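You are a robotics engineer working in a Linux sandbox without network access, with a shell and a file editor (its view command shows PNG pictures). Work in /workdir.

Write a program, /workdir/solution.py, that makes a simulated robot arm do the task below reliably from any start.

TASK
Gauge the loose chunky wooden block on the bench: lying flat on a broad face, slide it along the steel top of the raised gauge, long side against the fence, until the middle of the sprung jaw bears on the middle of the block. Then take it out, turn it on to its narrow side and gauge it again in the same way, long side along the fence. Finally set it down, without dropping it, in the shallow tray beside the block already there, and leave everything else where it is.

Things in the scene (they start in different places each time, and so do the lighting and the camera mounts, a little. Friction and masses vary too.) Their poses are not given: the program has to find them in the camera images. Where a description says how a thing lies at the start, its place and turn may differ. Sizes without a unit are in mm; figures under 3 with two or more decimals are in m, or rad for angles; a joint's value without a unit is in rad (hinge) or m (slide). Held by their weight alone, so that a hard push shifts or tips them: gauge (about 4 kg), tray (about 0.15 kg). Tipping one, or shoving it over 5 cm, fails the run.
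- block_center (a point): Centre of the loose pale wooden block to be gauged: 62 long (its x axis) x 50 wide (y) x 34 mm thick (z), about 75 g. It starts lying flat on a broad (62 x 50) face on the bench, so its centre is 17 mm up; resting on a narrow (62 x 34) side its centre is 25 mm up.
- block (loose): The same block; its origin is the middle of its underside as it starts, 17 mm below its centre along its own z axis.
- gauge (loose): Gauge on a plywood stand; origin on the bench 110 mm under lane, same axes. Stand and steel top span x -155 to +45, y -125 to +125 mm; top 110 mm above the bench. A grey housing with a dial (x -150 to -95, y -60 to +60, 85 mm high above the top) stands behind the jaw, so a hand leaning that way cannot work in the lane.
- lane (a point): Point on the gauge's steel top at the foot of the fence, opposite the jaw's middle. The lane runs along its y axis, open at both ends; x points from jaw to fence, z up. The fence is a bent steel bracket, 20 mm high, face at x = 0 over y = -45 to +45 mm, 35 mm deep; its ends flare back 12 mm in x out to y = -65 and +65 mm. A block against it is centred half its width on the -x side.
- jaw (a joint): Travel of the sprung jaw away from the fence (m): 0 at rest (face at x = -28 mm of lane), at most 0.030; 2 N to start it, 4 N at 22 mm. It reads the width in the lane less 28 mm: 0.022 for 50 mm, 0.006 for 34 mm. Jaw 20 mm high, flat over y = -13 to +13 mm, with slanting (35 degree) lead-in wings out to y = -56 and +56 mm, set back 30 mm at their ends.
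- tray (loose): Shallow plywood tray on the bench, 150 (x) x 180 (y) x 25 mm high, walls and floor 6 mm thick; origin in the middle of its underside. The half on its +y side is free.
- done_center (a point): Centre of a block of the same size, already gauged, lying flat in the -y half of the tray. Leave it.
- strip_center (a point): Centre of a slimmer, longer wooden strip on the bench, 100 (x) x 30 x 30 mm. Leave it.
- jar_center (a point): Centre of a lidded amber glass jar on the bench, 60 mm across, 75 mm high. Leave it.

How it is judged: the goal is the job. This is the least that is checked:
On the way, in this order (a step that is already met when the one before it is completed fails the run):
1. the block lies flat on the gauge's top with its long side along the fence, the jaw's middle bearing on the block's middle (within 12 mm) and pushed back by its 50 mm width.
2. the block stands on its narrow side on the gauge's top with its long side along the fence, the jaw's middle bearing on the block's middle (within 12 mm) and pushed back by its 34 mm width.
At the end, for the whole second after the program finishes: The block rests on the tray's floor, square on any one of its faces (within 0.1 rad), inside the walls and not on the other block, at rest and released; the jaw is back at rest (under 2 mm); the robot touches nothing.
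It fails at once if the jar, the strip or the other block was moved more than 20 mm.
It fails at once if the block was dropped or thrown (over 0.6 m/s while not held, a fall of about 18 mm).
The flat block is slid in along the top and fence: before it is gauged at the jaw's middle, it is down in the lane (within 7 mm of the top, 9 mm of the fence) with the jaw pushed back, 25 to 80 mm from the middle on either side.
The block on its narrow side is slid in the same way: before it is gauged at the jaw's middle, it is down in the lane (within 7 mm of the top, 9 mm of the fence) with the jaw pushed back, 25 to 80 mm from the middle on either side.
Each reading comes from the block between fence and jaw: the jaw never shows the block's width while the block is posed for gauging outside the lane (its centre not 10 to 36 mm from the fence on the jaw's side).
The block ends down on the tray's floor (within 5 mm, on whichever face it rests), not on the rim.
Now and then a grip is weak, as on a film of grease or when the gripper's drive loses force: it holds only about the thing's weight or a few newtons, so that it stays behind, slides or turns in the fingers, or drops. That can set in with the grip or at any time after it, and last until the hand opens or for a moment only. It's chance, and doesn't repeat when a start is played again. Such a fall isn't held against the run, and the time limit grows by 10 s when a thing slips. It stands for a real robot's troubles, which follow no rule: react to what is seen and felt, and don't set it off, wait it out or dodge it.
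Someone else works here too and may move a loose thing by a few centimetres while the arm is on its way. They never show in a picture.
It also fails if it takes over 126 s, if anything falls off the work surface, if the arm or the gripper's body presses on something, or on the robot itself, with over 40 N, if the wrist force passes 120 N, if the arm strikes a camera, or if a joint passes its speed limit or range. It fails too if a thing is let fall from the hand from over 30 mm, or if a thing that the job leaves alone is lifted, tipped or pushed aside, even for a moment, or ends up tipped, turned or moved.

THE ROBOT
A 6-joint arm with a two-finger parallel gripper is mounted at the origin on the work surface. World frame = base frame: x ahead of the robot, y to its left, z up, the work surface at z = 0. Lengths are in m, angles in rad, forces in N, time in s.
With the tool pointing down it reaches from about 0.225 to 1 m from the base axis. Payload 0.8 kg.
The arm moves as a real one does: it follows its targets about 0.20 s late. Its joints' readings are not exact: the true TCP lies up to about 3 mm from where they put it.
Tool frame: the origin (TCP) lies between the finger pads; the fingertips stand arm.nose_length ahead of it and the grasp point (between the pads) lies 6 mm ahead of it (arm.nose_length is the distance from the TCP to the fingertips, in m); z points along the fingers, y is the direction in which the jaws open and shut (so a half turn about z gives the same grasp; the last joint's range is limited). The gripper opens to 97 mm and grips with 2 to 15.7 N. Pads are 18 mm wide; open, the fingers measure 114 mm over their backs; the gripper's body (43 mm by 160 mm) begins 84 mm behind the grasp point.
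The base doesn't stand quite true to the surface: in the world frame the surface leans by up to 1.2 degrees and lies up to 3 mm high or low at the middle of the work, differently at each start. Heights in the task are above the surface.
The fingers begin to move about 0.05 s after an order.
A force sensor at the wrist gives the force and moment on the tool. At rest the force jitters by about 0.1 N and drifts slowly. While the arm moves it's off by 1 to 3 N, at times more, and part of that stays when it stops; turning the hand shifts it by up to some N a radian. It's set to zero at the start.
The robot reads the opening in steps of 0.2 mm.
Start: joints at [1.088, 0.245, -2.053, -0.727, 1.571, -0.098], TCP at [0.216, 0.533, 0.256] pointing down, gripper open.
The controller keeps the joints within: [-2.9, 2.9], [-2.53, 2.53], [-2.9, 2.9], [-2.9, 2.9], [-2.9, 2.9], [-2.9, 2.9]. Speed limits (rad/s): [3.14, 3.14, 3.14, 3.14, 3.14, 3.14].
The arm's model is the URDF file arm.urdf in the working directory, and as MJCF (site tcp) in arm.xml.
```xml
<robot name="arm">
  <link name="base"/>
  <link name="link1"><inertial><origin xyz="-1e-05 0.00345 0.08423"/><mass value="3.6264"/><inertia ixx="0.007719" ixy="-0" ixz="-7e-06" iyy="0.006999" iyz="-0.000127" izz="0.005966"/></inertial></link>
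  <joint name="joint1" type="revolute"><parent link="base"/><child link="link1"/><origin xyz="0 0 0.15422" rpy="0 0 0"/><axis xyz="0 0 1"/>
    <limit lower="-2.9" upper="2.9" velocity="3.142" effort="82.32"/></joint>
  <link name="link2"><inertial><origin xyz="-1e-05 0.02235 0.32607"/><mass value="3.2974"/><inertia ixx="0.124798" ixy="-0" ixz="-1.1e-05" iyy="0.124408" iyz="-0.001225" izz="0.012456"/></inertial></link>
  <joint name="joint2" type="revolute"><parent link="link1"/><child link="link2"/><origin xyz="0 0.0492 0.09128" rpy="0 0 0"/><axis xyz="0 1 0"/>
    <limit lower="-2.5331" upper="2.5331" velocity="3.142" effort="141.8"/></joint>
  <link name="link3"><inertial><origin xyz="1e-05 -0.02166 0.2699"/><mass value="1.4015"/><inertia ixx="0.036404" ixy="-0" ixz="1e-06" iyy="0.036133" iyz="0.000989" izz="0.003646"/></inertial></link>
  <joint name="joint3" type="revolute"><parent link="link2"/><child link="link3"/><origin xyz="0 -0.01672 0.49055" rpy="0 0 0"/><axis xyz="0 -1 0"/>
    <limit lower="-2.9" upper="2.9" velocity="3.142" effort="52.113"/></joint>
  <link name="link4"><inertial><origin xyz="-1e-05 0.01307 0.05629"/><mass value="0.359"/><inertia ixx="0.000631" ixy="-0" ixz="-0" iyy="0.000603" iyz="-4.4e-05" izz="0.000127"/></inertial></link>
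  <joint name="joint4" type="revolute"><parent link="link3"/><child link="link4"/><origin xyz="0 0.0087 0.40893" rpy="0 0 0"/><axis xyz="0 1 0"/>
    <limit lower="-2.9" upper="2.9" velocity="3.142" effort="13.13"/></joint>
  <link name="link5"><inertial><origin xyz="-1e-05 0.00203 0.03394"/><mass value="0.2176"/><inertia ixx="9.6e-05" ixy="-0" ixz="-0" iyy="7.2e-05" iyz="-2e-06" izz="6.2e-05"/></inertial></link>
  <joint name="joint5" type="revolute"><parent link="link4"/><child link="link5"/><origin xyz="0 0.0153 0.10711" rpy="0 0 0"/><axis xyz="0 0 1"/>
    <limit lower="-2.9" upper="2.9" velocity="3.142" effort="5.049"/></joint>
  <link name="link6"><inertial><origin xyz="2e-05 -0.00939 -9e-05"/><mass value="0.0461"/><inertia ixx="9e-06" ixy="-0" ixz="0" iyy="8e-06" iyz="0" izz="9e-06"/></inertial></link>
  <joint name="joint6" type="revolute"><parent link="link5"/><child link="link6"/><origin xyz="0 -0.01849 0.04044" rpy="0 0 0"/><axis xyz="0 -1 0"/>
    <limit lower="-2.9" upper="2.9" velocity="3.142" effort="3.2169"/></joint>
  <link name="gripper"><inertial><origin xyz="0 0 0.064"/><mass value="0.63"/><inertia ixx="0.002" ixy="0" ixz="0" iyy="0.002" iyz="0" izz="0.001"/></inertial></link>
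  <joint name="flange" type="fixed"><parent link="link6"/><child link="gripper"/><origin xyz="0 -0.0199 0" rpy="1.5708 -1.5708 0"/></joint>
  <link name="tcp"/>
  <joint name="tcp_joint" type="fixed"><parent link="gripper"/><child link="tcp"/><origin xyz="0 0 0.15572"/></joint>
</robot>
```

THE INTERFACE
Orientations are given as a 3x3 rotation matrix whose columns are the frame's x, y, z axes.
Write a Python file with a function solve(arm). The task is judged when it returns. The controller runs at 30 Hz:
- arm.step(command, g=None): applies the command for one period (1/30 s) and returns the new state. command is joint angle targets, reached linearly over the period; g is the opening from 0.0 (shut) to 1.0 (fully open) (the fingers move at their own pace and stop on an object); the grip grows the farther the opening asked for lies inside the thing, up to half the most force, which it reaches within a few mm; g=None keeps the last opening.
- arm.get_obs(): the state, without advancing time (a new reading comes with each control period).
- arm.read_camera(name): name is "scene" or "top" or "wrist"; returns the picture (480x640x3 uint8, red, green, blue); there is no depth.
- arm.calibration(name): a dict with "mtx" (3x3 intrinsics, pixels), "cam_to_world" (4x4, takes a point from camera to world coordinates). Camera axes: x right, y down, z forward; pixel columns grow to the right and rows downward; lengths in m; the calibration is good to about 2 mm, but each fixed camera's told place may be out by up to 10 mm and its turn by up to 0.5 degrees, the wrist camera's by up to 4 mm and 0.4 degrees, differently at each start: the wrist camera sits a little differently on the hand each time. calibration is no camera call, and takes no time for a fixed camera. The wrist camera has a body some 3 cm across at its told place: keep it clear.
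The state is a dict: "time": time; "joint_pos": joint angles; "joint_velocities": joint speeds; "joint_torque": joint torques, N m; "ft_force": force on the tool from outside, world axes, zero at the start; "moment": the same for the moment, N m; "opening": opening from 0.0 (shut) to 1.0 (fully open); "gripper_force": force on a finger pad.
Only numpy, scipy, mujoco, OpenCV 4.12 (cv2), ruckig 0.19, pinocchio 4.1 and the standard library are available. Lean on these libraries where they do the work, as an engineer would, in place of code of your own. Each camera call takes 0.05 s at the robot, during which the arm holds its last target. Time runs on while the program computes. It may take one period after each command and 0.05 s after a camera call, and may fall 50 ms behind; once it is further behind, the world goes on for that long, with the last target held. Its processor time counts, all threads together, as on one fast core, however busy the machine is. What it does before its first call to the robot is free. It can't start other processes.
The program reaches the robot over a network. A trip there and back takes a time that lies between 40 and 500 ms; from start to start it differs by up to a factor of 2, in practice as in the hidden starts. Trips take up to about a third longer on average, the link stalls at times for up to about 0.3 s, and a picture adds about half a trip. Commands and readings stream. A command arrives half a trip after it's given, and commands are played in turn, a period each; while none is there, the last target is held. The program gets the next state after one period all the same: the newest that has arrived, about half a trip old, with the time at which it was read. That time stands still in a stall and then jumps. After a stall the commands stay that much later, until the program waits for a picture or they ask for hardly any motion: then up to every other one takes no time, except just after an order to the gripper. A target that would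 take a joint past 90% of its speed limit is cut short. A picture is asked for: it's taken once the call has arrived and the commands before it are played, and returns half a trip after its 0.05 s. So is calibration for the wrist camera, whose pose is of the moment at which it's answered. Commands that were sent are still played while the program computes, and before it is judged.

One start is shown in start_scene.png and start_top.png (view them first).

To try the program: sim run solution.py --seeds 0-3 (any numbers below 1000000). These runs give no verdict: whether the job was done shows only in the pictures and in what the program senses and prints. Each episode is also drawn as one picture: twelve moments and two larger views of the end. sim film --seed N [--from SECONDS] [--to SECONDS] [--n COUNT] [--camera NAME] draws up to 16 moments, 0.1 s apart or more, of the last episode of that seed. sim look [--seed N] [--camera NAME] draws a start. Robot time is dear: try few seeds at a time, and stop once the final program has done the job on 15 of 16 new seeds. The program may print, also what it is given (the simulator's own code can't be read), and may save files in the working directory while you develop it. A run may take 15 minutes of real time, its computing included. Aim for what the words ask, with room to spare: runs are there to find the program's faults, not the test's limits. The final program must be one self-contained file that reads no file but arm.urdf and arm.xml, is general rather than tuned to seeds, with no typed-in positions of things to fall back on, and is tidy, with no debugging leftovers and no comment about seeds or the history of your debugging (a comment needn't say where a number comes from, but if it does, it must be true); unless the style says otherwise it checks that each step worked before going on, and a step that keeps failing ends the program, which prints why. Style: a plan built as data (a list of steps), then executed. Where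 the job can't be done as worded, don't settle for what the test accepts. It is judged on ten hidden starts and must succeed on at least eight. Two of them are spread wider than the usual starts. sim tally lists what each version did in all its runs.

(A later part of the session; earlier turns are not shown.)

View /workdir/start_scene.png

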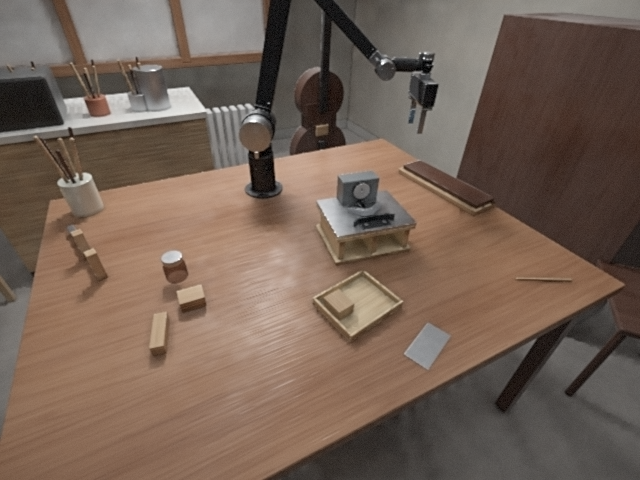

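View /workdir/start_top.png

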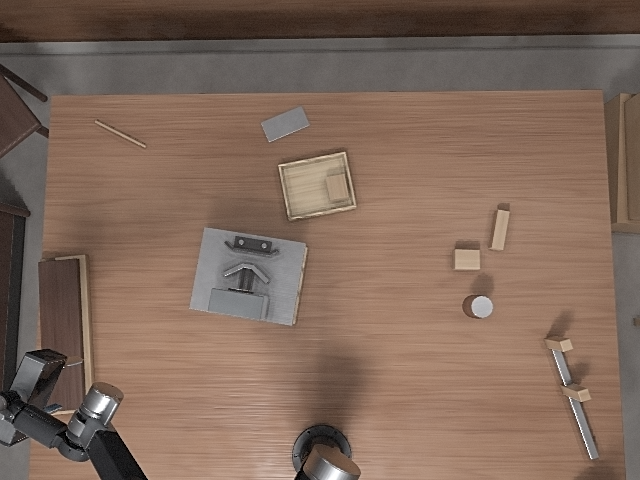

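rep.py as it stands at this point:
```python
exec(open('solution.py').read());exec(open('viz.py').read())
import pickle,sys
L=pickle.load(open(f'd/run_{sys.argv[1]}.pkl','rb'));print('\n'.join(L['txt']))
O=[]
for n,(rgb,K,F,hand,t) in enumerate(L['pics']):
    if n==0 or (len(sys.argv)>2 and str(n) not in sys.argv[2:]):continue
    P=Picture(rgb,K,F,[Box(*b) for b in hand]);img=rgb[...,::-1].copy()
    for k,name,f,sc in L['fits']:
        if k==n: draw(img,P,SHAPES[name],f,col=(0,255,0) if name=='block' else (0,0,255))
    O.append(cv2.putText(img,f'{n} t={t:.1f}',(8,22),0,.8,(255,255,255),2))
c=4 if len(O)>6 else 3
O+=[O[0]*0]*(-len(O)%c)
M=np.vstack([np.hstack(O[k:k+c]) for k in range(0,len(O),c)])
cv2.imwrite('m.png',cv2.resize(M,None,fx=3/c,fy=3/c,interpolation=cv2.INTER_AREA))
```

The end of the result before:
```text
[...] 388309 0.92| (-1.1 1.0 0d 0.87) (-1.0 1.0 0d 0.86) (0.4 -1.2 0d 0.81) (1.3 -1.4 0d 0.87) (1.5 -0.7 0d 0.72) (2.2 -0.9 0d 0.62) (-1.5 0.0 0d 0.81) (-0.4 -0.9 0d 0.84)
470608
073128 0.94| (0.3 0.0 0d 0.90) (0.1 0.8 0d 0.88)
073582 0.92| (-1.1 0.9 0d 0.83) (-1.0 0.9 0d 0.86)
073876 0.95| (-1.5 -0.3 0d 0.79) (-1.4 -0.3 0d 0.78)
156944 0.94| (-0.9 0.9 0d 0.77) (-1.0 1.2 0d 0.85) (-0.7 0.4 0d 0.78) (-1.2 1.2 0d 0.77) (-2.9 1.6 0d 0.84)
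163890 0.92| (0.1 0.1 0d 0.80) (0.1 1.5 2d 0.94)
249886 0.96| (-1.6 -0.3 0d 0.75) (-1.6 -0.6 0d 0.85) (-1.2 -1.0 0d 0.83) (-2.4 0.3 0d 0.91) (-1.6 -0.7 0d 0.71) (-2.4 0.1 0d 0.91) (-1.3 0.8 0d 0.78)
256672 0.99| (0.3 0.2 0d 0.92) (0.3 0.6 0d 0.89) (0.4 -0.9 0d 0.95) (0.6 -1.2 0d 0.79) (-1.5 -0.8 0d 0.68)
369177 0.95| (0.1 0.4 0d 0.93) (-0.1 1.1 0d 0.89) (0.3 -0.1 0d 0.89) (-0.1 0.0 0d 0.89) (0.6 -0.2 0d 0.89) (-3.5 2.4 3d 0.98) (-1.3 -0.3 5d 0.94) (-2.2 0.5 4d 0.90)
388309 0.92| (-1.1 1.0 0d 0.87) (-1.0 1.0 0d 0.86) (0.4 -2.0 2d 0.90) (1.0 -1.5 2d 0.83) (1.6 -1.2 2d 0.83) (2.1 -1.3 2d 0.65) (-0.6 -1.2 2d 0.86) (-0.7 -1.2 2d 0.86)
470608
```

```bash
cd /workdir; cat solution.py wrap.py > dev.py; sim run dev.py --seeds 3-6 | tee out.txt | grep -v "done$\|drawn"; for t in $(grep "log " out.txt | awk '{print $2}'); do echo; python rep.py $t | grep "touch\|slide\|seat g\|recheck\|held\|tray:" | cut -c1-90; done
```

```text
seed 3: stopped at 75.13 s: the program stopped with an error, or used up its computing time (75.13 s, 2.11 s of it while the program computed)
  peaks (forces smoothed over 0.04 s; joint_speed as a share of its limit): {'wrist_N': 15.04, 'joint_speed': 0.69}; upsets: ['block was moved 25 mm at 3.4 s']
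  printed:
    Traceback (most recent call last):
      File "/workdir/dev.py", line 1275, in solve
        try:_solve(arm)
            ~~~~~~^^^^^
      File "/workdir/dev.py", line 1206, in solve
        action(job, *arguments)
        ~~~~~~^^^^^^^^^^^^^^^^^
      File "/workdir/dev.py", line 1183, in stow
        self.block = self.recheck_block(self.look(), GOOD_FIT + 0.1)
                     ~~~~~~~~~~~~~~~~~~^^^^^^^^^^^^^^^^^^^^^^^^^^^^^
    TypeError: rb() takes 2 positional arguments but 3 were given
    log 775069
    gauged across 50 mm, seen [ 0.  -1.   0.9] mm and 0.002 rad from its seat
     28.4 s  take it out: the hand met something in its way
    the block has moved 1 mm and turned 0.09 rad in the fingers
    gauged across 34 mm, seen [-3.1  1.1  3.5] mm and 0.016 rad from its seat
seed 4: stopped at 78.13 s: the program stopped with an error, or used up its computing time (78.13 s, 1.81 s of it while the program computed)
  peaks (forces smoothed over 0.04 s; joint_speed as a share of its limit): {'wrist_N': 14.88, 'joint_speed': 0.68}
  printed:
    Traceback (most recent call last):
      File "/workdir/dev.py", line 1275, in solve
        try:_solve(arm)
            ~~~~~~^^^^^
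      File "/workdir/dev.py", line 1206, in solve
        action(job, *arguments)
        ~~~~~~^^^^^^^^^^^^^^^^^
      File "/workdir/dev.py", line 1183, in stow
        self.block = self.recheck_block(self.look(), GOOD_FIT + 0.1)
                     ~~~~~~~~~~~~~~~~~~^^^^^^^^^^^^^^^^^^^^^^^^^^^^^
    TypeError: rb() takes 2 positional arguments but 3 were given
    log 750441
     11.0 s  gauge it lying flat: the block has left the fingers
    gauged across 50 mm, seen [ 0.9 -1.1  0.1] mm and 0.009 rad from its seat
    gauged across 34 mm, seen [-4.6  0.5  2.5] mm and 0.005 rad from its seat
seed 5: stopped at 79.91 s: the program stopped with an error, or used up its computing time (79.91 s, 2.58 s of it while the program computed)
  peaks (forces smoothed over 0.04 s; joint_speed as a share of its limit): {'wrist_N': 14.03, 'joint_speed': 0.69}
  printed:
    Traceback (most recent call last):
      File "/workdir/dev.py", line 1275, in solve
        try:_solve(arm)
            ~~~~~~^^^^^
      File "/workdir/dev.py", line 1206, in solve
        action(job, *arguments)
        ~~~~~~^^^^^^^^^^^^^^^^^
      File "/workdir/dev.py", line 1183, in stow
        self.block = self.recheck_block(self.look(), GOOD_FIT + 0.1)
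                     ~~~~~~~~~~~~~~~~~~^^^^^^^^^^^^^^^^^^^^^^^^^^^^^
    TypeError: rb() takes 2 positional arguments but 3 were given
    log 861268
    gauged across 50 mm, seen [-0.3 -1.3 -0.4] mm and 0.004 rad from its seat
    gauged across 34 mm, seen [-3.3  0.1  3.3] mm and 0.019 rad from its seat
     54.0 s  take it out again: the hand met something in its way
    the block has moved 4 mm and turned 0.12 rad in the fingers
seed 6: stopped at 67.79 s: the program stopped with an error, or used up its computing time (67.79 s, 1.66 s of it while the program computed)
  peaks (forces smoothed over 0.04 s; joint_speed as a share of its limit): {'wrist_N': 14.97, 'joint_speed': 0.68}
  printed:
    Traceback (most recent call last):
      File "/workdir/dev.py", line 1275, in solve
        try:_solve(arm)
            ~~~~~~^^^^^
      File "/workdir/dev.py", line 1206, in solve
        action(job, *arguments)
        ~~~~~~^^^^^^^^^^^^^^^^^
      File "/workdir/dev.py", line 1183, in stow
        self.block = self.recheck_block(self.look(), GOOD_FIT + 0.1)
                     ~~~~~~~~~~~~~~~~~~^^^^^^^^^^^^^^^^^^^^^^^^^^^^^
    TypeError: rb() takes 2 positional arguments but 3 were given
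    log 975785
    gauged across 50 mm, seen [ 0.1 -1.2  0.1] mm and 0.009 rad from its seat
    gauged across 34 mm, seen [-4.4  1.   1.6] mm and 0.019 rad from its seat
4 run

6.9 pic 3 recheck [ 375.8 -415.8    7.4   -0.2   -0.    30.4] 0.95
13.8 pic 4 held [   2.2    0.7   11.8 -160.    -0.   -90. ] 0.81
15.6 pic 5 held [   2.     0.6   12.2 -160.    -0.   -90. ] 0.89
18.7 touch [ 0. -0. -1.] True 1.5 mm
20.2 slide give [-0.5] press [3.]
22.5 touch [1. 0. 0.] True 1.9 mm
26.1 slide give [0.2 1.1] press [3.9 7.6]
26.9 pic 6 held [   2.5    0.6   11.6 -160.     0.   -90. ] 0.90
26.9 pic 6 seat gauge [492.7 319.  106.9  -0.1  -1.    1.8] 0.75
33.9 pic 8 recheck [468.1 293.7 124.    0.3   0.2  92.1] 0.83
39.0 pic 9 held [   3.3    0.3   14.1 -165.1    0.   -90. ] 0.90
41.8 pic 10 held [   3.2    0.3   15.  -165.1    0.   -90. ] 0.77
46.2 touch [ 0.  0. -1.] True 7.0 mm
47.8 slide give [-0.4] press [7.7]
51.7 touch [1. 0. 0.] True 3.0 mm
57.5 slide give [-0.4  1.2] press [4.7 1.3]
58.4 pic 11 held [   2.8    0.4   14.4 -165.1    0.   -90. ] 0.87
58.4 pic 11 seat gauge [493.  318.3 107.1   1.   -0.6   2. ] 0.44
65.2 pic 12 held [   2.     0.2   14.2 -165.1    0.   -90. ] 0.91
68.2 pic 13 held [   2.1    0.3   13.8 -165.1   -0.   -89.9] 0.81
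72.3 touch [-0. -0. -1.] True 6.7 mm

7.6 pic 3 recheck [ 533.3 -385.    18.7    0.    -0.     1.5] 0.92
16.9 pic 5 recheck [ 536.4 -384.2   17.8    0.    -0.     0.3] 0.95
23.6 pic 6 held [   4.1    0.7   12.1 -160.     0.   -90. ] 0.83
25.7 pic 7 held [   3.9    0.5   13.  -160.     0.   -90.1] 0.86
29.6 touch [ 0. -0. -1.] True 3.6 mm
31.2 slide give [0.1] press [-0.5]
33.9 touch [ 1.  -0.2  0. ] True 2.5 mm
37.3 slide give [0.4 1.3] press [1.4 4.6]
38.5 pic 8 held [   4.8    0.8   12.  -160.     0.   -90.1] 0.87
38.5 pic 8 seat gauge [682.3 182.2 107.7  -0.9  -0.6 -12.2] 0.55
41.6 pic 9 held [   4.2    0.9   11.9 -160.     0.   -90.1] 0.83
44.9 pic 10 held [   3.7    0.8   13.4 -160.     0.   -90. ] 0.85
48.6 touch [ 0. -0. -1.] True 3.7 mm
50.1 slide give [-0.7] press [8.9]
53.5 touch [ 1.  -0.2  0. ] True 4.4 mm
59.4 slide give [0.4 1.2] press [4.7 1. ]
60.4 pic 11 held [   2.8    0.7   13.2 -160.     0.   -90. ] 0.95
60.4 pic 11 seat gauge [685.2 181.4 105.3  -0.9  -1.7 -12.4] 0.52
67.1 pic 12 held [   2.7    0.9   12.2 -160.     0.   -90. ] 0.77
70.0 pic 13 held [   3.     0.9   11.9 -160.     0.   -90. ] 0.92
75.0 touch [-0. -0. -1.] True 9.5 mm

7.6 pic 3 recheck [ 572.6 -339.7    6.2   -0.1    0.    52.3] 0.98
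14.4 pic 4 held [   4.     0.3   12.  -160.     0.   -90. ] 0.89
16.5 pic 5 held [   4.1    0.2   11.8 -160.     0.   -90. ] 0.96
19.9 touch [ 0.  0. -1.] True 2.7 mm
21.6 slide give [-0.] press [0.2]
23.9 touch [ 1.  -0.1 -0. ] True 1.9 mm
27.7 slide give [0.4 1.7] press [6.  1.5]
28.8 pic 6 held [   4.4    0.3   11.2 -160.     0.   -90. ] 0.84
28.8 pic 6 seat gauge [682.7 228.1 110.6   1.3   0.4  -6.7] 0.70
31.9 pic 7 held [   3.6    0.3   11.  -160.    -0.   -90. ] 0.85
35.2 pic 8 held [   3.     0.1   12.  -160.    -0.   -89.9] 0.77
40.9 touch [ 0.  0. -1.] True 9.3 mm
42.5 slide give [-0.8] press [8.1]
45.7 touch [ 1.  -0.1 -0. ] True 2.2 mm
51.6 slide give [-1.   1.7] press [7.  0.8]
52.7 pic 9 held [   2.5   -0.    12.5 -160.    -0.   -89.9] 0.71
52.7 pic 9 seat gauge [681.8 228.4 113.4   1.3  -0.2  -6.8] 0.43
63.9 pic 12 recheck [664.8 223.8 135.4  90.1   0.1  83.5] 0.99
70.0 pic 13 held [  3.6   0.7  12.6 -70.   -0.  -90. ] 0.86
73.0 pic 14 held [  0.    0.9  10.3 -63.1  -0.  -90.1] 0.80
76.7 touch [-0. -0. -1.] True 3.5 mm

6.8 pic 3 recheck [ 358.7 -341.9   17.8    0.     0.1   55.3] 0.94
13.7 pic 4 held [   3.1    0.2   12.7 -160.     0.   -90. ] 0.93
15.6 pic 5 held [   3.     0.2   13.3 -160.     0.   -90. ] 0.91
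19.4 touch [-0.  0. -1.] True 3.2 mm
20.9 slide give [-0.5] press [0.3]
23.5 touch [ 1.  -0.1 -0. ] True 2.5 mm
27.1 slide give [0.8 1.5] press [4.  1.7]
28.0 pic 6 held [   3.6    0.3   12.2 -160.     0.   -90. ] 0.89
28.0 pic 6 seat gauge [582.4 255.5 110.5   0.5   0.9  -4. ] 0.80
31.0 pic 7 held [   2.2    0.2   12.4 -160.     0.   -90. ] 0.89
34.3 pic 8 held [   2.7   -0.1   13.  -160.    -0.   -90. ] 0.82
39.4 touch [-0.  0. -1.] True 8.7 mm
41.0 slide give [-0.5] press [7.5]
44.2 touch [ 1.  -0.1 -0. ] True 2.8 mm
50.0 slide give [-0.9  1.3] press [6.7 1.2]
51.0 pic 9 held [   3.4    0.    12.5 -160.     0.   -90. ] 0.59
51.0 pic 9 seat gauge [583.3 254.7 110.6   0.9   0.8  -3.9] 0.45
57.6 pic 10 held [   2.6    0.3   12.1 -160.    -0.   -90. ] 0.76
60.5 pic 11 held [   2.7    0.5   11.1 -160.    -0.   -89.9] 0.74
64.8 touch [-0. -0. -1.] True 7.2 mm
```

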